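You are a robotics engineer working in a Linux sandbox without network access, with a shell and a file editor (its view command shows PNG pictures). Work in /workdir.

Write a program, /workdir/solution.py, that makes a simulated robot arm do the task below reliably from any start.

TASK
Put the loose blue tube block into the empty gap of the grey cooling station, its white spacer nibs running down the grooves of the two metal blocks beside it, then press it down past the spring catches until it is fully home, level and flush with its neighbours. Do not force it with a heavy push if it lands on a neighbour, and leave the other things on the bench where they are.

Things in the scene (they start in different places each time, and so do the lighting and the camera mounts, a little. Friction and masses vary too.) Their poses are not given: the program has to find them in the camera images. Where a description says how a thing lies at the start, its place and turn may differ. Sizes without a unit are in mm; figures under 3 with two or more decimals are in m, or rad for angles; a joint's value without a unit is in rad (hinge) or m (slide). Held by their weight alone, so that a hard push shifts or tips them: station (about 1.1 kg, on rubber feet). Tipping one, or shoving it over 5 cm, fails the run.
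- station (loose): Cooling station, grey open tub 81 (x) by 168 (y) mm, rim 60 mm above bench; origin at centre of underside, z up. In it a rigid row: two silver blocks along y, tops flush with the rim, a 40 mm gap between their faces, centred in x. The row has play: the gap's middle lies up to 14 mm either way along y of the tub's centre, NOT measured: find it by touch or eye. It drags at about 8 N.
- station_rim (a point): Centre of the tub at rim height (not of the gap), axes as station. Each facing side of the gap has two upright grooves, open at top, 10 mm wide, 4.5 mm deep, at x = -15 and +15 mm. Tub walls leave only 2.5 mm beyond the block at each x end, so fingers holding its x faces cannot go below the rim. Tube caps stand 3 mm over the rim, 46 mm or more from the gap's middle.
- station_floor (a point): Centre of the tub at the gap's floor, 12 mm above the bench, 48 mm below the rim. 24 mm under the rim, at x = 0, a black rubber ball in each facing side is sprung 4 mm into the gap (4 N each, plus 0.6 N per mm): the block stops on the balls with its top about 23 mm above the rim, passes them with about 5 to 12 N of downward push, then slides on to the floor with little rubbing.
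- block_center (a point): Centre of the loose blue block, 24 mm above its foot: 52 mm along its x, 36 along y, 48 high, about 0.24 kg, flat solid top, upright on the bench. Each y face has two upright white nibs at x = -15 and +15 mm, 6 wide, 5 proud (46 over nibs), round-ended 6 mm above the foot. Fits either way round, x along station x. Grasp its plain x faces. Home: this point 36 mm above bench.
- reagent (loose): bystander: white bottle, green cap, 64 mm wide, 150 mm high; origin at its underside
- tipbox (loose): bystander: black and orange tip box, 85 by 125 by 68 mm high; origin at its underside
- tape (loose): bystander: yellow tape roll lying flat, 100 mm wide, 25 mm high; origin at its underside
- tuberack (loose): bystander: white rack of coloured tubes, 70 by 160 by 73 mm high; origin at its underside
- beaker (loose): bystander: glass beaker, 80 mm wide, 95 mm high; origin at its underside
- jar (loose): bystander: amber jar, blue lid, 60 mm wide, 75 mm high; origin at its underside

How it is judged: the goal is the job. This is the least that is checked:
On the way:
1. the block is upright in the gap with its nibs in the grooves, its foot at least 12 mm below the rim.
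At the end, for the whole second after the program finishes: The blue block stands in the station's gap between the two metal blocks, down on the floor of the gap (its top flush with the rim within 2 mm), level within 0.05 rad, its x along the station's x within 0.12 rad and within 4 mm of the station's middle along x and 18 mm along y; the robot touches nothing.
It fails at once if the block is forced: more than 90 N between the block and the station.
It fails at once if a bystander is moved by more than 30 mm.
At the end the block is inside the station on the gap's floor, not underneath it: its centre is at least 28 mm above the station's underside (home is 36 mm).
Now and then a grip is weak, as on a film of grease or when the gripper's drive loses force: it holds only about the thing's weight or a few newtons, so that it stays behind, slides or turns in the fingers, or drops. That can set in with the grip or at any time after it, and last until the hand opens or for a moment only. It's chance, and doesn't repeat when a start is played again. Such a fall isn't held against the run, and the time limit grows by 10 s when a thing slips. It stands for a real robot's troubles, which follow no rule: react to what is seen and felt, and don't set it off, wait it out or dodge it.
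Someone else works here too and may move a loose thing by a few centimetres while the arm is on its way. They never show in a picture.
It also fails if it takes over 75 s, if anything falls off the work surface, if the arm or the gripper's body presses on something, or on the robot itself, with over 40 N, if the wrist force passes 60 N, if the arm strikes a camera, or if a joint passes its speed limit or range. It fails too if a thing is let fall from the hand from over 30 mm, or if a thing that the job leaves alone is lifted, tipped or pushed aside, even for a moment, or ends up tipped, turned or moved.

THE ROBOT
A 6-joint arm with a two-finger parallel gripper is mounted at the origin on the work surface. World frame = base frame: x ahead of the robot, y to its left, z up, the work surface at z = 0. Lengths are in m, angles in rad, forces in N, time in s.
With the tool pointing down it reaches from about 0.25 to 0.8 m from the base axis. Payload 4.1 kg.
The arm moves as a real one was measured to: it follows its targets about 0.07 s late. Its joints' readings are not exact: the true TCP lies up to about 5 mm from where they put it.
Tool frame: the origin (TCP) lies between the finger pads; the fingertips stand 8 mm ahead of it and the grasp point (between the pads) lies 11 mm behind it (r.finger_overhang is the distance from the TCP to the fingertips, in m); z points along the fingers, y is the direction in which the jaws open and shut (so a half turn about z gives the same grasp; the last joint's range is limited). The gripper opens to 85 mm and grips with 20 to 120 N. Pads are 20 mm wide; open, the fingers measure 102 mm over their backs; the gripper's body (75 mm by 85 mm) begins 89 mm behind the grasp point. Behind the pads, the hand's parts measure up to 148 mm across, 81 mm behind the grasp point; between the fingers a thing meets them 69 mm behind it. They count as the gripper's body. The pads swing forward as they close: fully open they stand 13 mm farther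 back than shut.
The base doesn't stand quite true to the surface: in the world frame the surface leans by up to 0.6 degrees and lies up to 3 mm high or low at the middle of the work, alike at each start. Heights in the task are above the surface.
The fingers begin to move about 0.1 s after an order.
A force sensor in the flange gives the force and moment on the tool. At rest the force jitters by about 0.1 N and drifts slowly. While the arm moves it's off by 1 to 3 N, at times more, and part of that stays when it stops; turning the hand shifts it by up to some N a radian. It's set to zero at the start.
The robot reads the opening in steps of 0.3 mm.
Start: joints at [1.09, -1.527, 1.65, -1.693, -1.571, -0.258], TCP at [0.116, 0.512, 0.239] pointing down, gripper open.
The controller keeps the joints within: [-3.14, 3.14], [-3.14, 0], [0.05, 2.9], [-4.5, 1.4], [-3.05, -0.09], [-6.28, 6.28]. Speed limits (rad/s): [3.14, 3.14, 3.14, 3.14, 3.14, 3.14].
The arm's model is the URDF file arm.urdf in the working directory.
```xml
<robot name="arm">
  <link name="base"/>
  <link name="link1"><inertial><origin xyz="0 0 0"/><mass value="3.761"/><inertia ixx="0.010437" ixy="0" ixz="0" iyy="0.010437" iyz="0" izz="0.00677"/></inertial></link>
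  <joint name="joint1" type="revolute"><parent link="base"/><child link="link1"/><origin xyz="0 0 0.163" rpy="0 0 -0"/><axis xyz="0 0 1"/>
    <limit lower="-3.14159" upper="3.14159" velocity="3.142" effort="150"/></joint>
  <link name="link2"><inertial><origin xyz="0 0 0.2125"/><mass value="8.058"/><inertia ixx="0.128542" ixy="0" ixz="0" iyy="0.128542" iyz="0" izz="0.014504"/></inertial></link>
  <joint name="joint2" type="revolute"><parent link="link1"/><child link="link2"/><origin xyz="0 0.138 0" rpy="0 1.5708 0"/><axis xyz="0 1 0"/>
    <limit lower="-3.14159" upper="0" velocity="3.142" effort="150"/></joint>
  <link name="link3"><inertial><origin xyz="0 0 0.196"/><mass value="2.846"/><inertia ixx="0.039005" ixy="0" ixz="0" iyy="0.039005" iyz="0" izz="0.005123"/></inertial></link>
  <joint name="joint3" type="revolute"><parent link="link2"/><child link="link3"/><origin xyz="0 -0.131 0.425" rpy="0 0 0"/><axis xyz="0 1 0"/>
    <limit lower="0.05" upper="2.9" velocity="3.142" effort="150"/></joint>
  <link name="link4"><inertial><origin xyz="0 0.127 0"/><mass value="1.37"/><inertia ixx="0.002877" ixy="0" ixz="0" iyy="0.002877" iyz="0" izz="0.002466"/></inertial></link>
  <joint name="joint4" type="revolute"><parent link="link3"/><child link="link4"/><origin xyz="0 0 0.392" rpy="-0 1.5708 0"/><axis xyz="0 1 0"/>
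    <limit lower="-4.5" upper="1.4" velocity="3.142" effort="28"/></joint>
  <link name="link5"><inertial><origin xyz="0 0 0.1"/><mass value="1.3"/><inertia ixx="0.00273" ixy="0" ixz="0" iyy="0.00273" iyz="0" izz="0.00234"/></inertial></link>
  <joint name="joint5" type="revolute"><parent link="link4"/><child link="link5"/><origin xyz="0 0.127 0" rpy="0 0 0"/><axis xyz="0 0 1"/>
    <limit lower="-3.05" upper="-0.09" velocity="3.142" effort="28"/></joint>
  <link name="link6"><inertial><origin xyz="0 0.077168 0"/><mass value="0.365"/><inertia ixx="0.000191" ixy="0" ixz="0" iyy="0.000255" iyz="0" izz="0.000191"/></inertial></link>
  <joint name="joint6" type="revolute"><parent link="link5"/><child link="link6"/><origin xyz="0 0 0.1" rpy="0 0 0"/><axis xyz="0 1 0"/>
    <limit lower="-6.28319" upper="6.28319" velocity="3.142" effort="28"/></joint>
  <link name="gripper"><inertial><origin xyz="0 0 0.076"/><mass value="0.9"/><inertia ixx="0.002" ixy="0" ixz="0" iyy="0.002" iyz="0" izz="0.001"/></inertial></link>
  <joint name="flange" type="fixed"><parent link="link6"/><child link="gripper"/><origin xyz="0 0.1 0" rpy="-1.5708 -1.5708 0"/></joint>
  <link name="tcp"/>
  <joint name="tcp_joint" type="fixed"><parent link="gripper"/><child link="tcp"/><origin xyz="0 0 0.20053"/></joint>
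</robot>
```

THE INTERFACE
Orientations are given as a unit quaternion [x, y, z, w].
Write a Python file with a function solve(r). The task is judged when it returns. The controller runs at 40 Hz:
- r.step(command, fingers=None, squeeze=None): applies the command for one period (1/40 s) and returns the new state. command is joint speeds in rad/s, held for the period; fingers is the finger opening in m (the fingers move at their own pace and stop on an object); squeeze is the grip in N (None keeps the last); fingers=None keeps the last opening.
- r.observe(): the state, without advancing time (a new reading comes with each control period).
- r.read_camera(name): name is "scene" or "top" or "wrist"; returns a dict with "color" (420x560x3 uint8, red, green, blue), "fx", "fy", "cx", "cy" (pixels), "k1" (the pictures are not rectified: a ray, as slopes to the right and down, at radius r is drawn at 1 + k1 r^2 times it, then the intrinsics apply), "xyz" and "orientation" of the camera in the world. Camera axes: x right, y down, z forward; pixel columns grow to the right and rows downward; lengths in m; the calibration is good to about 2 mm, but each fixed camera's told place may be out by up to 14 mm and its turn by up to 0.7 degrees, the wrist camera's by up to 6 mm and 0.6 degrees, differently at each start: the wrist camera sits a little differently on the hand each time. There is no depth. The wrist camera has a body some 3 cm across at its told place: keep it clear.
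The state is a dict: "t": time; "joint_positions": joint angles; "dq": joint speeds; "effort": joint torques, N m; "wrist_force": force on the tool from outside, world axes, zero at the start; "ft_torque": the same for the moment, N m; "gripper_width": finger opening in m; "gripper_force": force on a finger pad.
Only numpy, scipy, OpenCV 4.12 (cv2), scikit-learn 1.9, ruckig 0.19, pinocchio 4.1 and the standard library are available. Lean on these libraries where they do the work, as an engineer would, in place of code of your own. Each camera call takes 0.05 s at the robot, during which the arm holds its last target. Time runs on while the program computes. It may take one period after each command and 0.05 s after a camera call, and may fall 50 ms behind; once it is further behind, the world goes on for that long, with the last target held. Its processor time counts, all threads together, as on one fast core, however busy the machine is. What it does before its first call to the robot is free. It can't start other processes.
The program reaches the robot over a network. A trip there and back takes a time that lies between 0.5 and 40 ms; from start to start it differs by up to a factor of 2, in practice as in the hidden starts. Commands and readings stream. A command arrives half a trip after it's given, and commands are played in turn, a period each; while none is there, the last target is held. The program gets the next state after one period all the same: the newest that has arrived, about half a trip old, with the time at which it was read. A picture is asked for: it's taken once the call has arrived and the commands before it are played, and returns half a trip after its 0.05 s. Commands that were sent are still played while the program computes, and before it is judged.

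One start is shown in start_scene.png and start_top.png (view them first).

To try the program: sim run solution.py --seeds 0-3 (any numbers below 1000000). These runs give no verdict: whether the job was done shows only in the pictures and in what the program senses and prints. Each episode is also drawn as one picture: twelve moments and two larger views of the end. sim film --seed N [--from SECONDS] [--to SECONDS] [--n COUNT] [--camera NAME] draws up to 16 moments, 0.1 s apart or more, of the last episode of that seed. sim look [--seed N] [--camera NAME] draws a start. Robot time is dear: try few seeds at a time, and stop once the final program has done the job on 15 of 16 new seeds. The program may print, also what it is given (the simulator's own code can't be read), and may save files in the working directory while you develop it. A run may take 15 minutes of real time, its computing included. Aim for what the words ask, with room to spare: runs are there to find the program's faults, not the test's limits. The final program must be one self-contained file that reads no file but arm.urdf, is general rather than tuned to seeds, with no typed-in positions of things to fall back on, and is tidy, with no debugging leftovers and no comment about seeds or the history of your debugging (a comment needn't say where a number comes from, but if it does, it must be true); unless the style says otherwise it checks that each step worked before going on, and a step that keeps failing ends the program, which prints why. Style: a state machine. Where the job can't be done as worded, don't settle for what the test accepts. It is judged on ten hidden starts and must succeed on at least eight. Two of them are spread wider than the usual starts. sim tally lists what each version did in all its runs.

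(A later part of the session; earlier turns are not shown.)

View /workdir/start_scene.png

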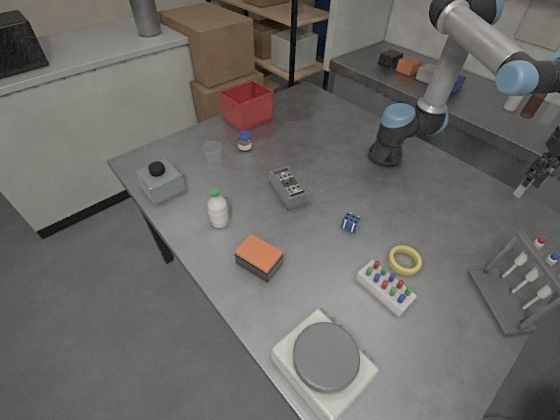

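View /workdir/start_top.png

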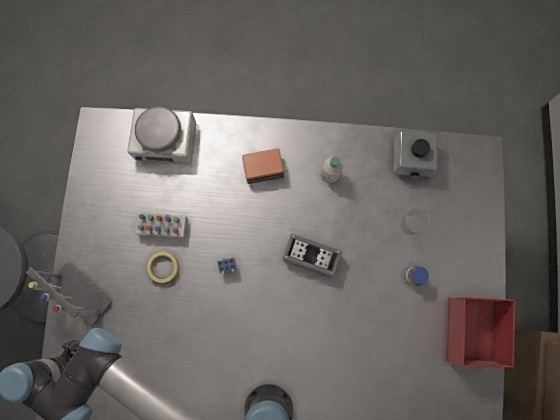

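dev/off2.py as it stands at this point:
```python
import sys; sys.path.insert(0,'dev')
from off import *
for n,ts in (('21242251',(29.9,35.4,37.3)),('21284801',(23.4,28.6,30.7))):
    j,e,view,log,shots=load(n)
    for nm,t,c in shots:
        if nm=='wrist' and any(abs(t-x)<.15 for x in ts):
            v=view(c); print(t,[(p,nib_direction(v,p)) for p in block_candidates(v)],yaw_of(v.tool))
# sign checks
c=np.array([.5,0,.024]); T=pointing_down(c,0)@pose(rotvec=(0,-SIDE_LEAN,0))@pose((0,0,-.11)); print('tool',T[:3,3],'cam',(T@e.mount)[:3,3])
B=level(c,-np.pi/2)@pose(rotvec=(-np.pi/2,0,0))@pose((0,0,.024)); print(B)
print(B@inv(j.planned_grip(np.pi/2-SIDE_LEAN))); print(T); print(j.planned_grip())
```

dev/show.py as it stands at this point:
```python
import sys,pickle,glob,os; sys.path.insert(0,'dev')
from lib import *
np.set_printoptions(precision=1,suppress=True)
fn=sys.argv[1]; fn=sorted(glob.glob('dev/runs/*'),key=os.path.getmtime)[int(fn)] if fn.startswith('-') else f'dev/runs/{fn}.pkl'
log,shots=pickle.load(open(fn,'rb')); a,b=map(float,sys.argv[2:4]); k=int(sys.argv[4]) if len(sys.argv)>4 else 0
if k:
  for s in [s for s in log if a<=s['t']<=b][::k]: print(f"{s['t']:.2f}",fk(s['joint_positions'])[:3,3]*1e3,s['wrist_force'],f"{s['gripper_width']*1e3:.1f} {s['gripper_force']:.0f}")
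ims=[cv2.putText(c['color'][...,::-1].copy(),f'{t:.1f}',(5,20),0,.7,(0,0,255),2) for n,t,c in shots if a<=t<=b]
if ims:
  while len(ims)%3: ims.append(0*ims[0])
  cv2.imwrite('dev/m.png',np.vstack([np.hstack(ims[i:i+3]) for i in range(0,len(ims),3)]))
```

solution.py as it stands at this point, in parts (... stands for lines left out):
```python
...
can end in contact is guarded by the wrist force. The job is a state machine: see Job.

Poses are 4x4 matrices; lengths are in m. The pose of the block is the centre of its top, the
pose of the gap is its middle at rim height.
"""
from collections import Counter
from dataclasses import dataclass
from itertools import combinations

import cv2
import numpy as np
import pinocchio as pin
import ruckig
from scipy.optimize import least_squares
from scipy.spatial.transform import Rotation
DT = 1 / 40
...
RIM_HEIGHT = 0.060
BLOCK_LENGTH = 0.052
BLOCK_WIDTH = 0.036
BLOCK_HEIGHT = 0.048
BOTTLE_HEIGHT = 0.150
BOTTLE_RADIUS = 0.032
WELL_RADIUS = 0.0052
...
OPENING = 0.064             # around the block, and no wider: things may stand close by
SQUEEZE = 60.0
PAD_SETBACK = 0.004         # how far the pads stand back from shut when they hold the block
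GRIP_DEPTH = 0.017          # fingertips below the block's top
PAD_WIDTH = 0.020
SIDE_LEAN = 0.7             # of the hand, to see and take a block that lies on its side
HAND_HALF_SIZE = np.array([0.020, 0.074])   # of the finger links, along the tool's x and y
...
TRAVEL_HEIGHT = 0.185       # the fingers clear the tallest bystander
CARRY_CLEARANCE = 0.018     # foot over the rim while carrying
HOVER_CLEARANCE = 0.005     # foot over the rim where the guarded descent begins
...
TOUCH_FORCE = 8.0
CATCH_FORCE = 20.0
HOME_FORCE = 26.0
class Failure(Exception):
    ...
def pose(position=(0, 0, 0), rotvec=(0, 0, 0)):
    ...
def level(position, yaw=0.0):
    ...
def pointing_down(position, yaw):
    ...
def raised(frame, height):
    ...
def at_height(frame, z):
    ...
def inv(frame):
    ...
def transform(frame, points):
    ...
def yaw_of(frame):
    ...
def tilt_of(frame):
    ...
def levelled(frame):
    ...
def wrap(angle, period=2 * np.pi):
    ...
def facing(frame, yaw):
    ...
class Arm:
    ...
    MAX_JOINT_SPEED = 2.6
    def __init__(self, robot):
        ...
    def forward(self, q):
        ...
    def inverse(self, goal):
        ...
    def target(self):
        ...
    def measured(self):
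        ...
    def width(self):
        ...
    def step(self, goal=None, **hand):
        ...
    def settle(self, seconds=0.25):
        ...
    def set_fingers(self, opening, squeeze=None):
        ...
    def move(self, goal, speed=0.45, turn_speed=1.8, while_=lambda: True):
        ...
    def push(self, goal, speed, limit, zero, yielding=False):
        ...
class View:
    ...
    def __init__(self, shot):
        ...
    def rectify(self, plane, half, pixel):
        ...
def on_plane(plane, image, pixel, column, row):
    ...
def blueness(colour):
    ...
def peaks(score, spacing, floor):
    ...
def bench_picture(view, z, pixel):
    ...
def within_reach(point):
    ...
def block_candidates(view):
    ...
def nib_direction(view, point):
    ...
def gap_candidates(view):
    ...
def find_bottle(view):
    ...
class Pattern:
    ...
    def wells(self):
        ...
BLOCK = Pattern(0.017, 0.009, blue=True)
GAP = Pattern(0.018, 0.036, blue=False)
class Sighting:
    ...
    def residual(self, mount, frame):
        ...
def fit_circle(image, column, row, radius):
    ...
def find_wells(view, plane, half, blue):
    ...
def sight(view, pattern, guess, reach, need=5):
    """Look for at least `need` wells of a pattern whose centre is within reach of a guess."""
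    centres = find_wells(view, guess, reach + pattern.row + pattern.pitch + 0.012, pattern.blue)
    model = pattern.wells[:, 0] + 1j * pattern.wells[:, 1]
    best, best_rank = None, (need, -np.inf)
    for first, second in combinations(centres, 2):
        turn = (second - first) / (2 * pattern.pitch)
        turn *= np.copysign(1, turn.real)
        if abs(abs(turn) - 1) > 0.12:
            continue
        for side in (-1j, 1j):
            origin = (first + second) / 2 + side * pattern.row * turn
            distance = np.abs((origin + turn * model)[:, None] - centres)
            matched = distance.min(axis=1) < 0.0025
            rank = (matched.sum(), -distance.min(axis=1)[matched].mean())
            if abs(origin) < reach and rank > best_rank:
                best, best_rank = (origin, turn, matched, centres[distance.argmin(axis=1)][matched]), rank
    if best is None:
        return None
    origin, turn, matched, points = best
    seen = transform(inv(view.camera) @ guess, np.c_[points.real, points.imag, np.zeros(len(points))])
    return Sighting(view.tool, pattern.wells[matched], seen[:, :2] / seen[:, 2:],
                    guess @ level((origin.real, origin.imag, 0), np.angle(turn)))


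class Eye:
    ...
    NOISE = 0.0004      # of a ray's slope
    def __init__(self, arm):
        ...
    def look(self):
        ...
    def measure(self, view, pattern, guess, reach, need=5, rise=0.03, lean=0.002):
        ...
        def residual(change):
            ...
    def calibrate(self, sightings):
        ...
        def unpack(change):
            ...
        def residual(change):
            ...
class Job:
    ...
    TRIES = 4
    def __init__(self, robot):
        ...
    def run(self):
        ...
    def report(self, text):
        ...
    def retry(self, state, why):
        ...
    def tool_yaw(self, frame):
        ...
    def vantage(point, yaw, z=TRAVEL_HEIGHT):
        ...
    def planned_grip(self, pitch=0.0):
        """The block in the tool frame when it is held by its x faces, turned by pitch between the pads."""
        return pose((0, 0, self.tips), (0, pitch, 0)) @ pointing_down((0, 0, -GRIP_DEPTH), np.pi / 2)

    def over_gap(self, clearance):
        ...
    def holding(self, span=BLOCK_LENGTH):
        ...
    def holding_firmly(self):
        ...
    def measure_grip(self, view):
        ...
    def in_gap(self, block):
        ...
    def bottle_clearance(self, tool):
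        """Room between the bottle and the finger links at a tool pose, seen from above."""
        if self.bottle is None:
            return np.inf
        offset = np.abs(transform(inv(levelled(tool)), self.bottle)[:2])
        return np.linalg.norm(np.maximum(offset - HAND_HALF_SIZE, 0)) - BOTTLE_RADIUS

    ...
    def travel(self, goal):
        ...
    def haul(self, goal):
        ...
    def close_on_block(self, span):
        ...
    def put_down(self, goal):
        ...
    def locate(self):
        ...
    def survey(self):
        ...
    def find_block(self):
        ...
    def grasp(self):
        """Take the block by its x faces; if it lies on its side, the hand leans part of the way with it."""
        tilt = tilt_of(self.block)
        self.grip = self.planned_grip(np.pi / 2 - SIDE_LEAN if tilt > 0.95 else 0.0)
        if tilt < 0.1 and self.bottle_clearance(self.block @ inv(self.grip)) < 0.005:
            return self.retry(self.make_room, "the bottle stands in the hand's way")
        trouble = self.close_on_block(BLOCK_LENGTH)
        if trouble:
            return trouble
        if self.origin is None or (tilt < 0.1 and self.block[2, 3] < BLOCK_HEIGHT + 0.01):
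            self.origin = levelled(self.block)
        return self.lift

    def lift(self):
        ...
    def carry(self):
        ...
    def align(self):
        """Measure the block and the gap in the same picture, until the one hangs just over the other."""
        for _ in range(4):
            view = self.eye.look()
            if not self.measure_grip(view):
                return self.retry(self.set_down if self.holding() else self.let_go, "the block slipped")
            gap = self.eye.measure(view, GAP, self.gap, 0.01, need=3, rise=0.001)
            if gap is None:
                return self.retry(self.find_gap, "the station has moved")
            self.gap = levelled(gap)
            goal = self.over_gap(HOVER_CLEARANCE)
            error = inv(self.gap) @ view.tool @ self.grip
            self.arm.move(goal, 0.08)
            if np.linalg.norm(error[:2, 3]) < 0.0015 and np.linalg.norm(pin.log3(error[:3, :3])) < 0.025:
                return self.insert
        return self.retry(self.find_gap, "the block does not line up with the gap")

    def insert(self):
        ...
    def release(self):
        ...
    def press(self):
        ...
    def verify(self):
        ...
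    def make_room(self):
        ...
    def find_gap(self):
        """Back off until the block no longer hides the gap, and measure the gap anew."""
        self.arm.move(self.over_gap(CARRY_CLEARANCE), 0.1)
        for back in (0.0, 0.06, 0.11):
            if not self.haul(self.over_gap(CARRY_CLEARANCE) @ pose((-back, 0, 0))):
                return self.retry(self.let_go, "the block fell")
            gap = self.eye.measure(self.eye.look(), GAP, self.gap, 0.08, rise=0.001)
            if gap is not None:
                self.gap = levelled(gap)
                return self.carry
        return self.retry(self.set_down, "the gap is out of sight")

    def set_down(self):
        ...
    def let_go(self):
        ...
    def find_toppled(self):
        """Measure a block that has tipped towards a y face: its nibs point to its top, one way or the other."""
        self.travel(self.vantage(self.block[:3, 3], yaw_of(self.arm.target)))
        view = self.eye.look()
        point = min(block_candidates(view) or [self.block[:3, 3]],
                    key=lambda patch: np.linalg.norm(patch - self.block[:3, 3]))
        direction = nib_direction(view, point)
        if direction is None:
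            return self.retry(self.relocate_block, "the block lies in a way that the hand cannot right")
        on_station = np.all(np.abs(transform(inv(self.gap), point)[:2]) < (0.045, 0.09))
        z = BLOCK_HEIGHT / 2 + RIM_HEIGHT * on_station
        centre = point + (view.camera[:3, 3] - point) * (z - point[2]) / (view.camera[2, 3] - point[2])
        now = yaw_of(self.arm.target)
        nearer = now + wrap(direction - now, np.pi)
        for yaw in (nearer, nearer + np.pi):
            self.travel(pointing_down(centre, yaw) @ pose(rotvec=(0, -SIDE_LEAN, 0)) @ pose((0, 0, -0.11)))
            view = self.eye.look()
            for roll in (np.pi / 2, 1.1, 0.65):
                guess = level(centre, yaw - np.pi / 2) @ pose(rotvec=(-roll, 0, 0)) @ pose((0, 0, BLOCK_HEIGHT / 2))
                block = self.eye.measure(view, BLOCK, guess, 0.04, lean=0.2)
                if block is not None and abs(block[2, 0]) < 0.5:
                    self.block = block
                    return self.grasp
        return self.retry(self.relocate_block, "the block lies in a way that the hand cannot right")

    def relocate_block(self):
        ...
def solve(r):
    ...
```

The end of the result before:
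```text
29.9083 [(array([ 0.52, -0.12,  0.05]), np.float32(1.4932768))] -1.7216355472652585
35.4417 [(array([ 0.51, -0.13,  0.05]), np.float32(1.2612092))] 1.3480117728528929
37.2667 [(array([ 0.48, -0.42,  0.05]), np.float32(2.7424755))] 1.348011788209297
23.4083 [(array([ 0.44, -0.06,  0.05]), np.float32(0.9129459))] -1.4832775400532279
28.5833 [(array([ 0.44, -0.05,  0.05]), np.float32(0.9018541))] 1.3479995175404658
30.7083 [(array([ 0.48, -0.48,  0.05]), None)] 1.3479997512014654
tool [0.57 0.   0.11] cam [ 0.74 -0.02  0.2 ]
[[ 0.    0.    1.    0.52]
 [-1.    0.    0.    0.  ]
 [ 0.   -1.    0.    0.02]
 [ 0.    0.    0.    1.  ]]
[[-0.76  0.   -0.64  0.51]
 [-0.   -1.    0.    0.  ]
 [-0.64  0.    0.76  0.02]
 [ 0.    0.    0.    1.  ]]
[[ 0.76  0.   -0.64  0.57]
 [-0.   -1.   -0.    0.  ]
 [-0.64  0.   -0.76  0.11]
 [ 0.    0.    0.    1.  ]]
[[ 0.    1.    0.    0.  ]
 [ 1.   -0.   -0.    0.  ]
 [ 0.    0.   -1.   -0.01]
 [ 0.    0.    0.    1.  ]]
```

```bash
cd /workdir; python3 - <<'E'
s=open('solution.py').read()
def rep(a,b):
    global s
    assert s.count(a)==1,a
    s=s.replace(a,b)
rep("(0, pitch, 0)","(0, -pitch, 0)")
rep('''        offset = np.abs(transform(inv(levelled(tool)), self.bottle)[:2])
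        return np.linalg.norm(np.maximum(offset - HAND_HALF_SIZE, 0)) - BOTTLE_RADIUS
''','''        sections = [levelled(tool @ pose((0, 0, -back))) for back in np.linspace(0, 0.15, 5)]
        offsets = np.abs([transform(inv(section), self.bottle)[:2] for section in sections])
        return np.linalg.norm(np.maximum(offsets - HAND_HALF_SIZE, 0), axis=1).min() - BOTTLE_RADIUS
''')
rep("Room between the bottle and the finger links at","Room between the bottle and the hand at")
rep('''        if tilt < 0.1 and self.bottle_clearance(self.block @ inv(self.grip)) < 0.005:
''','''        if self.bottle_clearance(self.block @ inv(self.grip)) < 0.005:
            if tilt > 0.1:
                raise Failure("the block has toppled too near the bottle to be taken")
''')
rep('''            self.travel(pointing_down(centre, yaw) @ pose(rotvec=(0, -SIDE_LEAN, 0)) @ pose((0, 0, -0.11)))
''','''            aslant = pointing_down(centre, yaw) @ pose(rotvec=(0, -SIDE_LEAN, 0)) @ pose((0, 0, -0.11))
            if self.bottle_clearance(aslant) < 0.005:
                continue
            self.travel(aslant)
''')
open('solution.py','w').write(s)
E
python3 dev/off2.py | tail -12 | head -4
(cat solution.py dev/rec.py dev/t2.py; echo DROP=.05) > dev/inject.py; sim run dev/inject.py --seeds 13
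(cat solution.py dev/rec.py dev/t2.py; echo DROP=.14) > dev/inject.py; sim run dev/inject.py --seeds 14
```

```text
[[ 0.76  0.   -0.64  0.51]
 [ 0.   -1.   -0.    0.  ]
 [-0.64  0.   -0.76  0.03]
 [ 0.    0.    0.    1.  ]]
seed 13: ran (50.63 s, 0.06 s of it while the program computed)
  peaks (forces smoothed over 0.04 s; joint_speed as a share of its limit): {'wrist_N': 24.31, 'joint_speed': 0.61}; upsets: ['block was moved 32 mm at 1.5 s']
  printed:
      0.0 s  locate
      0.2 s  survey
      8.1 s  find_block
               B [499.91  61.28  44.64] yaw -1.002 tilt 0.067 tool [ 81.99  21.07 140.35] F0 q6 1.7
     10.5 s  grasp
               bottle [ 0.74 -0.16  0.15] 216 at gap 122
               B [498.58  60.96  47.73] yaw 2.145 tilt 0.011 tool [ 1.3   0.45 33.9 ] F0 q6 2.4
               B [498.12  60.56  48.38] yaw 2.141 tilt 0.001 tool [  0.61  -0.09 -13.66] F0 q6 2.4
     15.3 s  lift
               B [498.25  60.52  58.79] yaw 2.146 tilt 0.012 tool [  0.4   -0.29 -12.25] F62 q6 2.4
               B [498.27  60.56 126.72] yaw 2.143 tilt 0.010 tool [  0.37  -0.27 -12.28] F62 q6 2.4
     17.4 s  carry
     18.8 s  the block fell
     18.8 s  let_go
     19.8 s  find_block
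     21.5 s  the block is not upright
     21.5 s  find_toppled
               bottle [ 0.74 -0.16  0.15] 108 at gap 122
               B [ 517.36 -142.72   88.77] yaw 2.934 tilt 1.034 tool [10.18  2.79 95.19] F0 q6 0.5
     24.1 s  grasp
               bottle [ 0.74 -0.16  0.15] 65 at gap 122
               B [ 518.39 -142.82   90.77] yaw 2.912 tilt 0.909 tool [12.62 -0.26 40.84] F0 q6 1.3
     26.7 s  the block does not stand as expected
     26.7 s  grasp
               bottle [ 0.74 -0.16  0.15] 116 at gap 122
               B [ 516.86 -144.51   89.82] yaw 2.922 tilt 0.907 tool [ 2.26  0.72 36.31] F0 q6 0.9
               B [ 516.92 -145.07   90.26] yaw 2.923 tilt 0.907 tool [ -0.01  -0.02 -13.73] F0 q6 0.9
     32.3 s  lift
               B [ 516.56 -144.07   99.89] yaw 2.922 tilt 0.872 tool [  1.1   -0.25 -11.52] F63 q6 0.9
               B [ 516.55 -144.06  120.69] yaw 2.927 tilt 0.875 tool [  1.11  -0.24 -11.51] F63 q6 0.9
     34.0 s  carry
     35.5 s  align
               B [ 514.11 -121.2   127.63] yaw 2.991 tilt 0.036 tool [  1.21  -0.23 -11.71] F63 q6 1.2
               G [ 513.51 -121.44   61.51] yaw 2.995 tilt 0.000 tool [ 1.55  0.3  54.4 ] F63 q6 1.2
     36.5 s  insert
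               B [ 513.99 -121.02   81.16] yaw 2.997 tilt 0.002 tool [  1.    -0.29 -11.23] F63 q6 1.2
     40.7 s  release
               B [ 513.22 -119.7    83.18] yaw 2.995 tilt 0.001 tool [-0.23  0.29 20.98] F0 q6 1.2
     42.1 s  press
     48.1 s  verify
               G [ 514.27 -121.3    61.5 ] yaw 2.994 tilt 0.000 tool [44.76 -0.73 50.02] F0 q6 1.3
               B [ 514.13 -121.12   61.27] yaw 2.992 tilt 0.022 tool [44.61 -0.56 50.25] F0 q6 1.3
     49.3 s  done: the block's top is -0.2 mm from flush
    dev/runs/21490147.pkl
seed 13 drawn, picture: /workdir/pics/film_15_13.png
1 run
seed 14: stopped at 38.33 s: the force at the wrist passed 60 N (38.33 s)
  peaks (forces smoothed over 0.04 s; joint_speed as a share of its limit): {'wrist_N': 63.91, 'joint_speed': 0.62}
  printed:
      0.0 s  locate
      0.1 s  survey
      8.2 s  find_block
               B [475.17 230.68  41.87] yaw -1.225 tilt 0.020 tool [ 53.38  -8.61 143.14] F0 q6 1.6
     11.1 s  grasp
               bottle [ 0.79 -0.16  0.15] 398 at gap 232
               B [473.82 229.56  45.63] yaw 1.919 tilt 0.020 tool [ 1.64 -0.58 33.22] F0 q6 3.0
               B [473.25 229.26  45.95] yaw 1.915 tilt 0.001 tool [  0.63  -0.08 -13.32] F0 q6 3.0
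     16.3 s  lift
               B [473.27 229.21  56.29] yaw 1.914 tilt 0.021 tool [  0.45  -0.17 -11.87] F62 q6 3.0
               B [473.27 229.2  125.94] yaw 1.915 tilt 0.022 tool [  0.47  -0.17 -11.9 ] F62 q6 3.0
     18.4 s  carry
     21.0 s  the block fell
     21.0 s  let_go
     21.9 s  find_block
               G [ 461.66 -230.48   61.32] yaw -2.879 tilt 0.000 tool [ 94.9    5.58 123.68] F0 q6 0.9
     23.7 s  the block is not upright
     23.7 s  find_toppled
               bottle [ 0.79 -0.16  0.15] 320 at gap 231
               B [ 405.47 -100.17   21.3 ] yaw 2.356 tilt 1.553 tool [23.58 -0.99 93.66] F0 q6 1.0
     27.2 s  grasp
               bottle [ 0.79 -0.16  0.15] 281 at gap 231
               B [ 404.77 -100.39   22.07] yaw 2.353 tilt 1.555 tool [13.01  0.33 42.03] F0 q6 1.1
               B [404.85 -99.99  21.85] yaw 2.353 tilt 1.556 tool [12.87  0.21 -6.58] F0 q6 1.2
     32.3 s  lift
               B [405.2  -99.79  33.05] yaw 2.343 tilt 1.565 tool [12.93 -0.03 -5.78] F62 q6 1.2
               B [ 404.62 -100.22  109.49] yaw 2.342 tilt 1.567 tool [13.19  0.08 -6.59] F62 q6 1.2
     34.4 s  carry
     36.5 s  align
               B [ 461.97 -230.8   125.97] yaw -2.883 tilt 0.008 tool [12.75 -0.2  -5.57] F62 q6 0.8
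     36.8 s  the station has moved
     36.8 s  find_gap
    dev/runs/21539874.pkl
seed 14 drawn, picture: /workdir/pics/film_16_14.png
1 run
```

```bash
cd /workdir; python3 dev/show.py 21539874 27 39
```

View /workdir/dev/m.png

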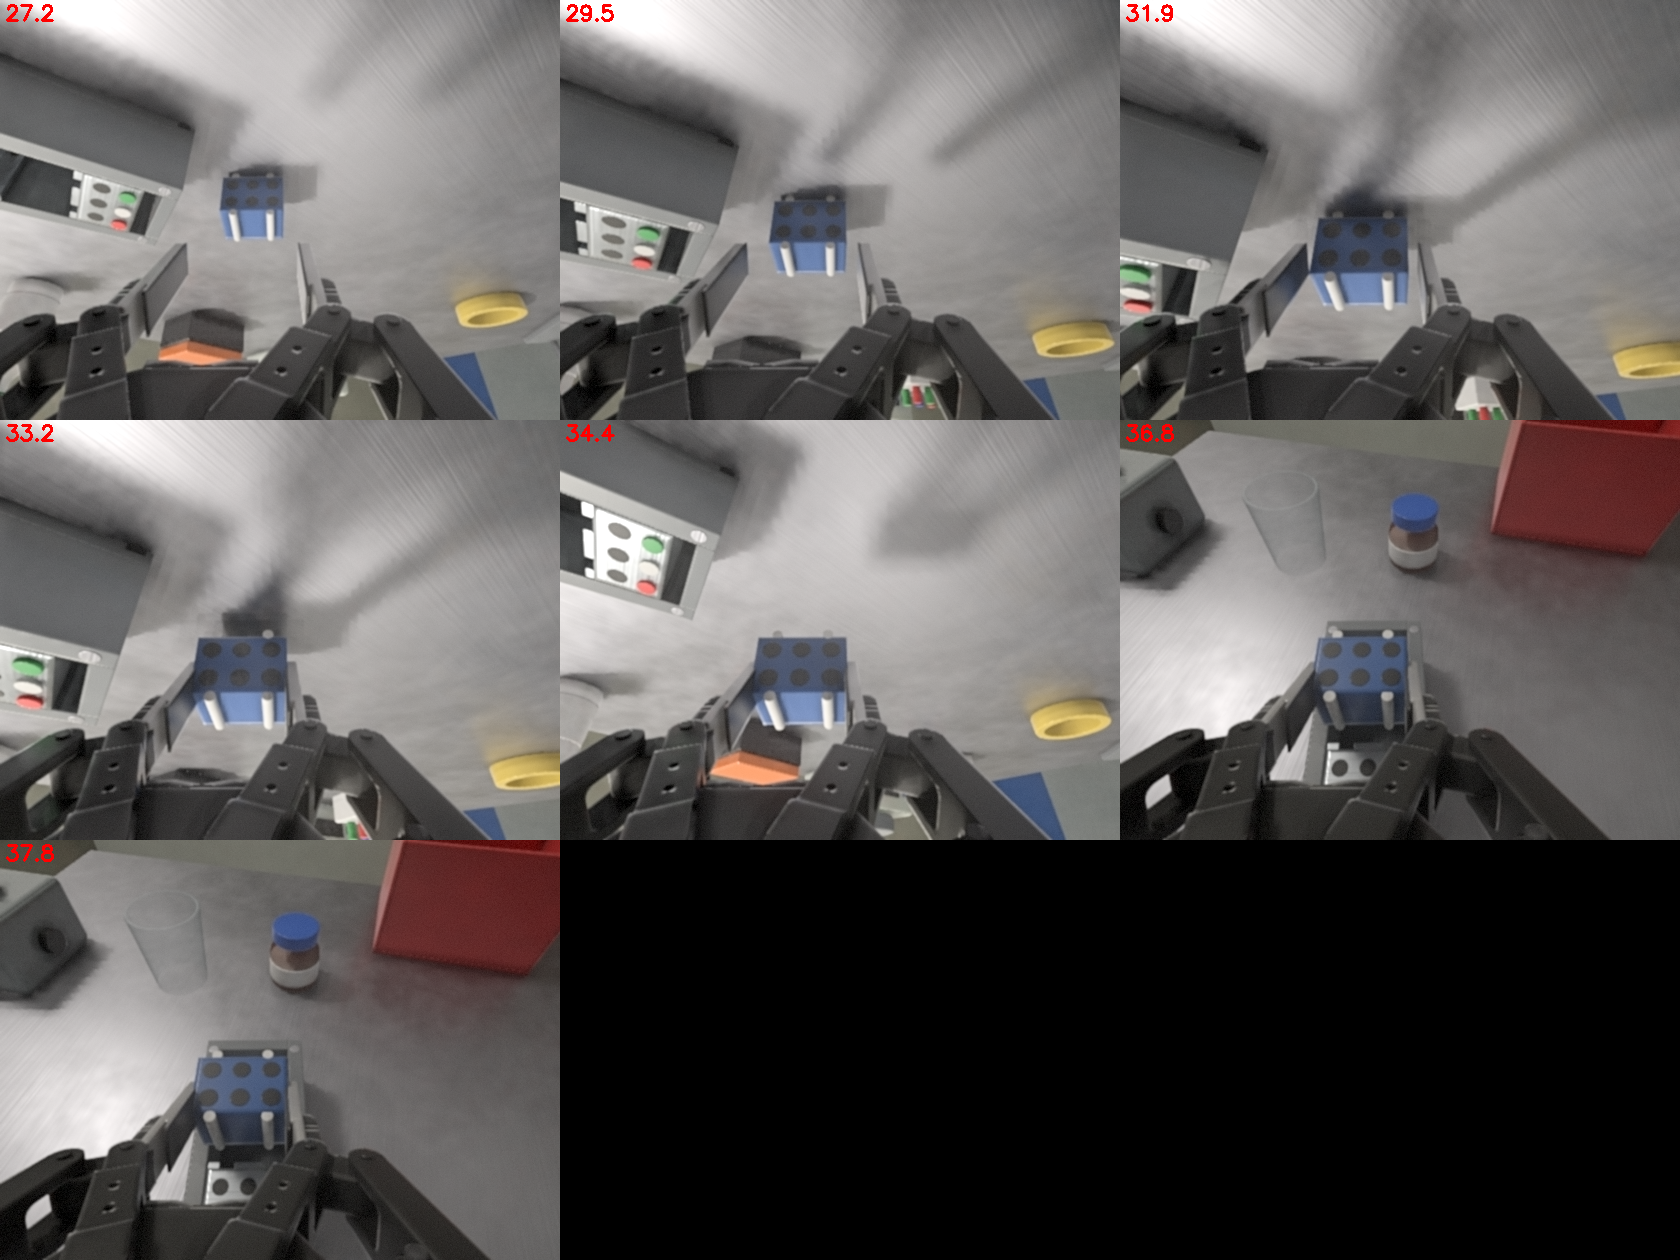

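```bash
cd /workdir; python3 - <<'E'
s=open('solution.py').read()
def rep(a,b):
    global s
    assert s.count(a)==1,a
    s=s.replace(a,b)
a=s.index("    for first, second in combinations"); b=s.index("    if best is None:")
s=s[:a]+'''    pairs = [(0, 2), (3, 5)] if need > 2 else [(0, 1), (1, 2), (3, 4), (4, 5)]
    for (left, right), (i, j) in product(combinations(sorted(centres, key=np.real), 2), pairs):
        turn = (right - left) / (model[j] - model[i])
        origin = left - turn * model[i]
        if abs(abs(turn) - 1) > 0.12 or abs(origin) > reach:
            continue
        distance = np.abs((origin + turn * model)[:, None] - centres)
        matched = distance.min(axis=1) < 0.0025
        rank = (matched.sum(), -distance.min(axis=1)[matched].mean())
        if rank > best_rank:
            best, best_rank = (origin, turn, matched, centres[distance.argmin(axis=1)][matched]), rank
'''+s[b:]
rep("import combinations","import combinations, product")
rep('''            gap = self.eye.measure(view, GAP, self.gap, 0.01, need=3, rise=0.001)
''','''            need = 3 if tilt_of(self.grip) < 0.5 else 2      # a leaning hand hides one of the near wells
            gap = self.eye.measure(view, GAP, self.gap, 0.008, need=need, rise=0.001)
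''')
rep('''            if not self.haul(self.over_gap(CARRY_CLEARANCE) @ pose((-back, 0, 0))):''','''            if not self.haul(pose(-back * self.gap[:3, 1]) @ self.over_gap(CARRY_CLEARANCE)):''')
open('solution.py','w').write(s)
E
(cat solution.py dev/rec.py dev/t2.py; echo DROP=.14) > dev/inject.py; sim run dev/inject.py --seeds 14
```

```text
seed 14: ran (53.28 s, 0.05 s of it while the program computed)
  peaks (forces smoothed over 0.04 s; joint_speed as a share of its limit): {'wrist_N': 25.55, 'joint_speed': 0.62}
  printed:
      0.0 s  locate
      0.2 s  survey
      8.2 s  find_block
               B [475.15 230.66  42.25] yaw -1.225 tilt 0.020 tool [ 53.4   -8.58 142.75] F0 q6 1.6
     11.1 s  grasp
               bottle [ 0.79 -0.16  0.15] 398 at gap 232
               B [473.79 229.55  45.7 ] yaw 1.917 tilt 0.018 tool [ 1.64 -0.58 33.54] F0 q6 3.0
               B [473.19 229.25  46.07] yaw 1.915 tilt 0.001 tool [  0.66  -0.08 -13.37] F0 q6 3.0
     16.3 s  lift
               B [473.15 229.19  56.54] yaw 1.916 tilt 0.020 tool [  0.54  -0.15 -12.05] F62 q6 3.0
               B [473.36 229.19 125.67] yaw 1.916 tilt 0.025 tool [  0.36  -0.21 -11.66] F62 q6 3.0
     18.4 s  carry
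     21.0 s  the block fell
     21.0 s  let_go
     22.0 s  find_block
               G [ 461.67 -230.49   61.28] yaw -2.879 tilt 0.000 tool [ 94.92   5.42 123.72] F0 q6 0.9
     23.7 s  the block is not upright
     23.7 s  find_toppled
               bottle [ 0.79 -0.16  0.15] 307 at gap 231
               B [ 402.3  -101.     20.43] yaw 2.631 tilt 1.564 tool [23.74 -0.55 94.65] F0 q6 0.8
     27.3 s  grasp
               bottle [ 0.79 -0.16  0.15] 283 at gap 231
               B [ 402.03 -101.05   20.97] yaw 2.617 tilt 1.558 tool [12.78  0.2  42.52] F0 q6 0.9
               B [ 401.61 -101.5    21.5 ] yaw 2.617 tilt 1.558 tool [13.12  0.13 -7.76] F0 q6 1.0
     32.4 s  lift
               B [ 401.7  -101.24   32.9 ] yaw 2.618 tilt 1.558 tool [13.19  0.05 -7.18] F62 q6 1.0
               B [ 401.65 -101.38  110.03] yaw 2.615 tilt 1.569 tool [13.22  0.04 -7.38] F62 q6 1.0
     34.5 s  carry
     36.6 s  align
               B [ 461.8  -230.52  126.53] yaw -2.884 tilt 0.009 tool [13.05 -0.14 -6.99] F62 q6 0.7
               G [ 459.71 -228.93   61.5 ] yaw -2.879 tilt 0.000 tool [-38.44   1.29  32.8 ] F62 q6 0.7
               B [ 459.62 -228.85  114.05] yaw -2.878 tilt 0.001 tool [13.   -0.12 -6.9 ] F62 q6 0.7
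               G [ 459.67 -229.01   61.44] yaw -2.880 tilt 0.000 tool [-27.39   0.14  26.81] F62 q6 0.7
     38.3 s  insert
               B [ 459.63 -228.99   89.6 ] yaw -2.880 tilt 0.001 tool [12.95 -0.15 -6.72] F62 q6 0.7
     41.2 s  release
               B [ 461.54 -236.25   79.12] yaw -2.891 tilt 0.008 tool [-19.08   0.19  29.45] F0 q6 0.7
     42.6 s  press
     50.8 s  verify
               G [ 461.12 -231.63   61.16] yaw -2.879 tilt 0.000 tool [47.91 -0.72 50.28] F0 q6 0.6
               B [ 460.92 -231.87   60.85] yaw -2.879 tilt 0.007 tool [48.08 -0.46 50.6 ] F0 q6 0.6
     51.9 s  done: the block's top is -0.3 mm from flush
    dev/runs/21630153.pkl
seed 14 drawn, picture: /workdir/pics/film_17_14.png
1 run
```

View /workdir/pics/film_17_14.png

```bash
cd /workdir; sed -n '/^class Job/,$p' solution.py; awk 'length>120' solution.py; wc -l solution.py
```

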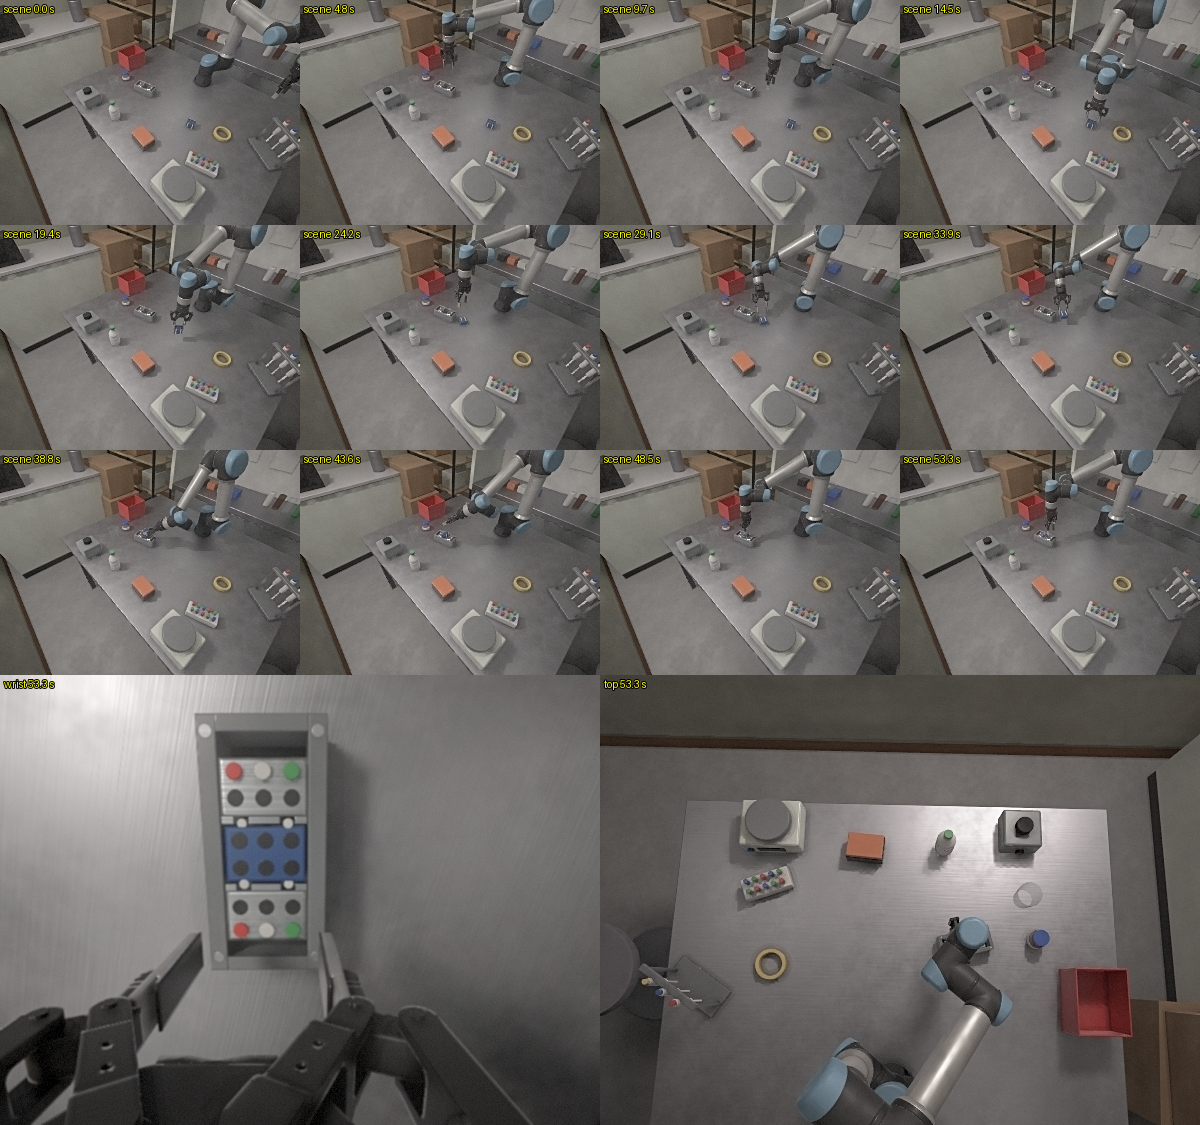

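```text
class Job:
    """The state machine. A state is a method that does one step, checks it and returns the next state.

    The usual way:  locate, survey, find_block, grasp, lift, carry, align, insert, release, press, verify.
    When needed:    make_room, find_gap, set_down, let_go, find_toppled, relocate_block.
    """

    TRIES = 4

    def __init__(self, robot):
        self.robot = robot
        self.arm = Arm(robot)
        self.eye = Eye(self.arm)
        self.parking = self.arm.target
        self.tips = robot.finger_overhang - PAD_SETBACK     # ahead of the TCP when holding the block
        self.setbacks = Counter()
        self.gap_guesses, self.block_guesses = [], []
        self.bottle = None      # place of the bottle's cap
        self.gap = None         # pose of the gap
        self.block = None       # pose of the block where it last stood
        self.origin = None      # pose of the block where it last stood on the bench
        self.grip = None        # pose of the block in the tool frame

    def run(self):
        state = self.locate
        while state is not None:
            self.report(state.__name__)
            state = state()

    def report(self, text):
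        print(f"{self.arm.state['t']:5.1f} s  {text}")

    def retry(self, state, why):
        """Go to a recovery state, unless the same trouble keeps coming back."""
        self.report(why)
        self.setbacks[why] += 1
        if self.setbacks[why] >= self.TRIES:
            raise Failure(f"{why}, {self.TRIES} times")
        return state

    # Poses

    def tool_yaw(self, frame):
        """The nearer of the two yaws at which the jaws open along a frame's x."""
        now = yaw_of(self.arm.target)
        return now + wrap(yaw_of(frame) + np.pi / 2 - now, np.pi)

    @staticmethod
    def vantage(point, yaw, z=TRAVEL_HEIGHT):
        """A tool pose from which the wrist camera sees a point clear of the fingers."""
        return pointing_down((point[0], point[1], z), yaw) @ pose((-0.045, 0, 0))

    def planned_grip(self, pitch=0.0):
        """The block in the tool frame when it is held by its x faces, turned by pitch between the pads."""
        return pose((0, 0, self.tips), (0, -pitch, 0)) @ pointing_down((0, 0, -GRIP_DEPTH), np.pi / 2)

    def over_gap(self, clearance):
        """The tool pose that holds the block's foot a clearance over the gap."""
        return raised(self.gap, BLOCK_HEIGHT + clearance) @ inv(self.grip)

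    # Checks

    def holding(self, span=BLOCK_LENGTH):
        return -0.009 < self.arm.width - span < 0.003     # the pads give under the squeeze

    def holding_firmly(self):
        return self.holding() and self.arm.state["gripper_force"] > SQUEEZE / 2

    def measure_grip(self, view):
        """Measure the block in the hand. Returns whether it is there."""
        seen = self.eye.measure(view, BLOCK, view.tool @ self.grip, 0.02, need=4, lean=0.2)
        if seen is None or not self.holding():
            return False
        grip = inv(view.tool) @ seen
        self.grip = pointing_down(grip[:3, 3], yaw_of(grip)) if tilt_of(grip) < 0.04 else grip
        return True

    def in_gap(self, block):
        offset = inv(self.gap) @ block
        return (np.abs(offset[:2, 3]).max() < 0.008 and offset[2, 3] < BLOCK_HEIGHT - 0.012
                and abs(wrap(yaw_of(offset), np.pi)) < 0.15)

    def bottle_clearance(self, tool):
        """Room between the bottle and the hand at a tool pose, seen from above."""
        if self.bottle is None:
            return np.inf
        sections = [levelled(tool @ pose((0, 0, -back))) for back in np.linspace(0, 0.15, 5)]
        offsets = np.abs([transform(inv(section), self.bottle)[:2] for section in sections])
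        return np.linalg.norm(np.maximum(offsets - HAND_HALF_SIZE, 0), axis=1).min() - BOTTLE_RADIUS

    # Moves

    def travel(self, goal):
        """Take the empty hand to a goal, over the tops of the bystanders."""
        here = self.arm.target
        if np.linalg.norm(goal[:2, 3] - here[:2, 3]) > 0.01 or np.abs(goal - here)[:3, :3].max() > 0.1:
            if here[2, 3] < TRAVEL_HEIGHT - 0.001:
                self.arm.move(at_height(here, TRAVEL_HEIGHT))
            self.arm.move(at_height(goal, max(goal[2, 3], TRAVEL_HEIGHT)))
        self.arm.move(goal)

    def haul(self, goal):
        """Carry the block to a tool pose, round the bottle. Returns False if it leaves the fingers."""
        start = self.arm.target
        line = (goal - start)[:2, 3]
        if self.bottle is not None and np.linalg.norm(line) > 0.01:
            share = (self.bottle[:2] - start[:2, 3]) @ line / (line @ line)
            away = start[:2, 3] + share * line - self.bottle[:2]
            if 0 < share < 1 and np.linalg.norm(away) < 0.10:
                via = start.copy()
                via[:2, 3] = self.bottle[:2] + 0.12 * away / np.linalg.norm(away)
                if not self.arm.move(via, 0.2, 1.2, self.holding):
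                    return False
        return self.arm.move(goal, 0.2, 1.2, self.holding)

    def close_on_block(self, span):
        """Take the block as self.grip says, across a span. Returns None, or else the state to go to."""
        if tilt_of(self.block) < 0.3:
            self.block = facing(self.block, yaw_of(self.arm.target @ self.grip))
        expected = self.block
        self.travel(expected @ inv(self.grip) @ pose((0, 0, -0.05)))
        block = self.eye.measure(self.eye.look(), BLOCK, expected, 0.04, lean=0.2)
        if block is None:
            return self.retry(self.let_go, "the block is no longer under the hand")
        self.block = levelled(block) if tilt_of(block) < 0.08 else block
        change = inv(expected) @ self.block
        if np.linalg.norm(change[:2, 3]) > 0.012 or np.linalg.norm(pin.log3(change[:3, :3])) > 0.12:
            return self.retry(self.grasp, "the block does not stand as expected")
        goal = self.block @ inv(self.grip)
        self.arm.move(goal @ pose((0, 0, -0.028)), 0.1)
        down = self.arm.push(goal, 0.025, TOUCH_FORCE, self.arm.settle(0.2))
        if not down or self.eye.measure(self.eye.look(), BLOCK, self.block, 0.006, need=4) is None:
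            return self.retry(self.let_go, "the block is not between the fingers")
        self.arm.set_fingers(0.0, SQUEEZE)
        if not self.holding(span):
            return self.retry(self.let_go, "the fingers did not close on the block")
        return None

    def put_down(self, goal):
        """Lower the block until it stands; goal is the tool pose at which it should."""
        if self.arm.target[2, 3] > goal[2, 3] + 0.025:
            self.arm.move(raised(goal, 0.02), 0.15)
        self.arm.push(goal, 0.02, TOUCH_FORCE, self.arm.settle(0.15))

    # States

    def locate(self):
        """Rough places from the top camera."""
        view = View(self.robot.read_camera("top"))
        self.gap_guesses, self.block_guesses = gap_candidates(view), block_candidates(view)
        self.bottle = find_bottle(view)
        if not self.gap_guesses or not self.block_guesses:
            return self.retry(self.locate, "the top camera does not show both the station and the block")
        self.arm.step(fingers=OPENING)
        return self.survey

    def survey(self):
        """See the gap from three sides and two heights: that gives its pose and the wrist camera's mount."""
        guess, sightings = self.gap_guesses[0], []
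        yaw = self.tool_yaw(guess)
        quarter = np.copysign(np.pi / 2, self.arm.q[5])     # the way that unwinds the last joint
        for quarters, z in ((0, TRAVEL_HEIGHT), (1, TRAVEL_HEIGHT), (2, TRAVEL_HEIGHT), (2, RIM_HEIGHT + 0.04)):
            self.travel(self.vantage(guess[:3, 3], yaw + quarters * quarter, z))
            sighting = sight(self.eye.look(), GAP, guess, 0.08)
            if sighting is None:
                if not sightings:
                    self.gap_guesses.append(self.gap_guesses.pop(0))
                return self.retry(self.survey, "the wrist camera does not see the gap")
            guess = sighting.guess
            yaw += wrap(yaw_of(guess) + np.pi / 2 - yaw, np.pi)
            sightings.append(sighting)
        self.gap = self.eye.calibrate(sightings)
        if self.gap is None:
            return self.retry(self.survey, "the views of the gap disagree")
        top_camera_error = self.gap_guesses[0][:3, 3] - self.gap[:3, 3]
        if self.bottle is not None:
            self.bottle -= top_camera_error
        return self.find_block

    def find_block(self):
        """Measure the block from above, on the bench or on the station."""
        point = self.block_guesses.pop(0)
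        self.travel(self.vantage(point, yaw_of(self.arm.target)))
        view = self.eye.look()
        gap = self.eye.measure(view, GAP, self.gap, 0.05, need=6, rise=0.001)
        if gap is not None:
            self.gap = levelled(gap)
        for z in (BLOCK_HEIGHT, BLOCK_HEIGHT + RIM_HEIGHT / 2, BLOCK_HEIGHT + RIM_HEIGHT):
            block = self.eye.measure(view, BLOCK, level((*point[:2], z)), 0.10, lean=0.05)
            if block is not None:
                self.block = levelled(block)
                return self.press if self.in_gap(block) else self.grasp
        if self.origin is not None:
            for patch in block_candidates(view):
                if np.linalg.norm(patch[:2] - point[:2]) < 0.15:
                    self.block = level(patch)
                    return self.retry(self.find_toppled, "the block is not upright")
        return self.retry(self.find_block if self.block_guesses else self.relocate_block,
                          "the wrist camera does not see the block")

    def grasp(self):
        """Take the block by its x faces; if it lies on its side, the hand leans part of the way with it."""
        tilt = tilt_of(self.block)
        self.grip = self.planned_grip(np.pi / 2 - SIDE_LEAN if tilt > 0.95 else 0.0)
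        if self.bottle_clearance(self.block @ inv(self.grip)) < 0.005:
            if tilt > 0.1:
                raise Failure("the block has toppled too near the bottle to be taken")
            return self.retry(self.make_room, "the bottle stands in the hand's way")
        trouble = self.close_on_block(BLOCK_LENGTH)
        if trouble:
            return trouble
        if self.origin is None or (tilt < 0.1 and self.block[2, 3] < BLOCK_HEIGHT + 0.01):
            self.origin = levelled(self.block)
        return self.lift

    def lift(self):
        """Lift a little and then to carrying height, seeing each time that the block comes along."""
        start, planned = self.arm.target, inv(self.grip)
        top = max(self.over_gap(CARRY_CLEARANCE)[2, 3], start[2, 3] + 0.02)
        for z, speed in ((start[2, 3] + 0.012, 0.08), (top, 0.2)):
            firm = self.arm.move(at_height(start, z), speed, while_=self.holding_firmly)
            seen = firm and self.measure_grip(self.eye.look())
            if not seen or np.linalg.norm((inv(self.grip) - planned)[:3, 3]) > 0.006:
                if self.holding():
                    self.put_down(start)
                return self.retry(self.let_go, "the block slipped on the way up")
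        return self.carry

    def carry(self):
        """Bring the block over the gap."""
        self.gap = facing(self.gap, yaw_of(self.arm.target @ self.grip))
        if not self.haul(self.over_gap(CARRY_CLEARANCE)):
            return self.retry(self.let_go, "the block fell")
        return self.align

    def align(self):
        """Measure the block and the gap in the same picture, until the one hangs just over the other."""
        for _ in range(4):
            view = self.eye.look()
            if not self.measure_grip(view):
                return self.retry(self.set_down if self.holding() else self.let_go, "the block slipped")
            need = 3 if tilt_of(self.grip) < 0.5 else 2      # a leaning hand hides one of the near wells
            gap = self.eye.measure(view, GAP, self.gap, 0.008, need=need, rise=0.001)
            if gap is None:
                return self.retry(self.find_gap, "the station has moved")
            self.gap = levelled(gap)
            goal = self.over_gap(HOVER_CLEARANCE)
            error = inv(self.gap) @ view.tool @ self.grip
            self.arm.move(goal, 0.08)
            if np.linalg.norm(error[:2, 3]) < 0.0015 and np.linalg.norm(pin.log3(error[:3, :3])) < 0.025:
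                return self.insert
        return self.retry(self.find_gap, "the block does not line up with the gap")

    def insert(self):
        """Feel the block into the grooves, then push it on while the fingers are still over the rim."""
        zero = self.arm.settle(0.2)
        if not self.arm.push(self.over_gap(-0.015), 0.010, TOUCH_FORCE, zero, yielding=True):
            self.arm.move(self.over_gap(HOVER_CLEARANCE), 0.05)
            return self.retry(self.align, "the block landed on a neighbour")
        corners = transform(self.arm.target, [(side * PAD_WIDTH / 2, 0, self.tips) for side in (-1, 1)])
        room = max(corners[:, 2].min() - self.gap[2, 3] - 0.004, 0)
        self.arm.push(raised(self.arm.target, -room), 0.010, CATCH_FORCE, zero, yielding=True)
        view = self.eye.look()
        block = self.eye.measure(view, BLOCK, view.tool @ self.grip, 0.02, need=4)
        if block is None or not self.in_gap(block):
            return self.retry(self.let_go, "the block did not go into the gap")
        self.block = levelled(block)
        return self.release

    def release(self):
        """Open the fingers and see that the block stays in the gap."""
        self.arm.set_fingers(OPENING)
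        self.arm.move(at_height(self.arm.target, self.block[2, 3] + 0.023), 0.15)
        block = self.eye.measure(self.eye.look(), BLOCK, self.block, 0.015, need=4)
        if block is None or not self.in_gap(block):
            return self.retry(self.let_go, "the block did not stay in the gap")
        self.block = levelled(block)
        return self.press

    def press(self):
        """Push on the block's top with the shut fingers, past the catches and down to the floor."""
        tips = self.robot.finger_overhang
        home = pointing_down(self.gap[:3, 3] + (0, 0, tips), self.tool_yaw(self.gap))
        self.travel(at_height(home, self.block[2, 3] + tips + 0.015))
        self.arm.set_fingers(0.0, 40.0)
        zero = self.arm.settle(0.1)
        if self.arm.push(raised(home, 0.006), 0.015, HOME_FORCE, zero):
            self.arm.push(raised(home, -0.008), 0.006, HOME_FORCE, zero)
        self.arm.move(raised(self.arm.target, 0.03), 0.15)
        return self.verify

    def verify(self):
        """Stand clear and see that the block's top is level and flush with its neighbours."""
        self.arm.step(fingers=OPENING)
        self.arm.move(self.vantage(self.gap[:3, 3], yaw_of(self.arm.target), self.gap[2, 3] + 0.05), 0.15)
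        view = self.eye.look()
        gap = self.eye.measure(view, GAP, self.gap, 0.02, need=3)
        block = self.eye.measure(view, BLOCK, self.gap, 0.02, lean=0.03)
        if gap is None or block is None:
            return self.retry(self.let_go, "the block is not seen in the gap")
        self.gap, self.block = levelled(gap), levelled(block)
        proud = block[2, 3] - gap[2, 3]
        if proud > 0.002 or tilt_of(block) > 0.05 or not self.in_gap(block):
            return self.retry(self.press if self.in_gap(block) else self.let_go, "the block is not home")
        self.report(f"done: the block's top is {1000 * proud:+.1f} mm from flush")
        return None

    def make_room(self):
        """Shift the block away from the bottle, held between its nibs, so that its x faces can be reached."""
        self.grip = self.planned_grip() @ level((0, 0, 0), np.pi / 2)
        trouble = self.close_on_block(BLOCK_WIDTH)
        if trouble:
            return trouble
        away = self.block[:2, 3] - self.bottle[:2]
        distance = np.linalg.norm(away)
        shift = away / distance * (HAND_HALF_SIZE[1] + BOTTLE_RADIUS + 0.015 - distance)
        goal = pose((*shift, 0)) @ self.arm.target
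        self.arm.move(raised(self.arm.target, 0.005), 0.08)
        self.arm.move(raised(goal, 0.005), 0.08)
        self.put_down(goal)
        return self.let_go

    def find_gap(self):
        """Back off until the block no longer hides the gap, and measure the gap anew."""
        self.arm.move(self.over_gap(CARRY_CLEARANCE), 0.1)
        for back in (0.0, 0.06, 0.11):
            if not self.haul(pose(-back * self.gap[:3, 1]) @ self.over_gap(CARRY_CLEARANCE)):
                return self.retry(self.let_go, "the block fell")
            gap = self.eye.measure(self.eye.look(), GAP, self.gap, 0.08, rise=0.001)
            if gap is not None:
                self.gap = levelled(gap)
                return self.carry
        return self.retry(self.set_down, "the gap is out of sight")

    def set_down(self):
        """Stand the block on the bench where it came from, to grasp it afresh."""
        goal = facing(self.origin, yaw_of(self.arm.target @ self.grip)) @ inv(self.grip)
        z = max(self.over_gap(CARRY_CLEARANCE)[2, 3], self.arm.target[2, 3])
        if self.haul(at_height(self.arm.target, z)) and self.haul(at_height(goal, z)):
            self.put_down(raised(goal, -0.003))
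        return self.let_go

    def let_go(self):
        """Open the hand and start over from wherever the block now is."""
        self.arm.set_fingers(OPENING)
        self.arm.move(self.arm.target @ pose((0, 0, -0.025)), 0.2)
        self.block_guesses = [self.arm.target[:3, 3]]
        return self.find_block

    def find_toppled(self):
        """Measure a block that has tipped towards a y face: its nibs point to its top, one way or the other."""
        self.travel(self.vantage(self.block[:3, 3], yaw_of(self.arm.target)))
        view = self.eye.look()
        point = min(block_candidates(view) or [self.block[:3, 3]],
                    key=lambda patch: np.linalg.norm(patch - self.block[:3, 3]))
        direction = nib_direction(view, point)
        if direction is None:
            return self.retry(self.relocate_block, "the block lies in a way that the hand cannot right")
        on_station = np.all(np.abs(transform(inv(self.gap), point)[:2]) < (0.045, 0.09))
        z = BLOCK_HEIGHT / 2 + RIM_HEIGHT * on_station
        centre = point + (view.camera[:3, 3] - point) * (z - point[2]) / (view.camera[2, 3] - point[2])
        now = yaw_of(self.arm.target)
        nearer = now + wrap(direction - now, np.pi)
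        for yaw in (nearer, nearer + np.pi):
            aslant = pointing_down(centre, yaw) @ pose(rotvec=(0, -SIDE_LEAN, 0)) @ pose((0, 0, -0.11))
            if self.bottle_clearance(aslant) < 0.005:
                continue
            self.travel(aslant)
            view = self.eye.look()
            for roll in (np.pi / 2, 1.1, 0.65):
                guess = level(centre, yaw - np.pi / 2) @ pose(rotvec=(-roll, 0, 0)) @ pose((0, 0, BLOCK_HEIGHT / 2))
                block = self.eye.measure(view, BLOCK, guess, 0.04, lean=0.2)
                if block is not None and abs(block[2, 0]) < 0.5:
                    self.block = block
                    return self.grasp
        return self.retry(self.relocate_block, "the block lies in a way that the hand cannot right")

    def relocate_block(self):
        """Take the arm out of the top camera's way and look for the block anew."""
        self.travel(self.parking)
        self.block_guesses = block_candidates(View(self.robot.read_camera("top")))
        if not self.block_guesses:
            return self.retry(self.relocate_block, "the top camera does not show the block")
        return self.find_block


def solve(r):
    try:
        Job(r).run()
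    except Failure as failure:
        print(f"stopped: {failure}")
889 solution.py
```

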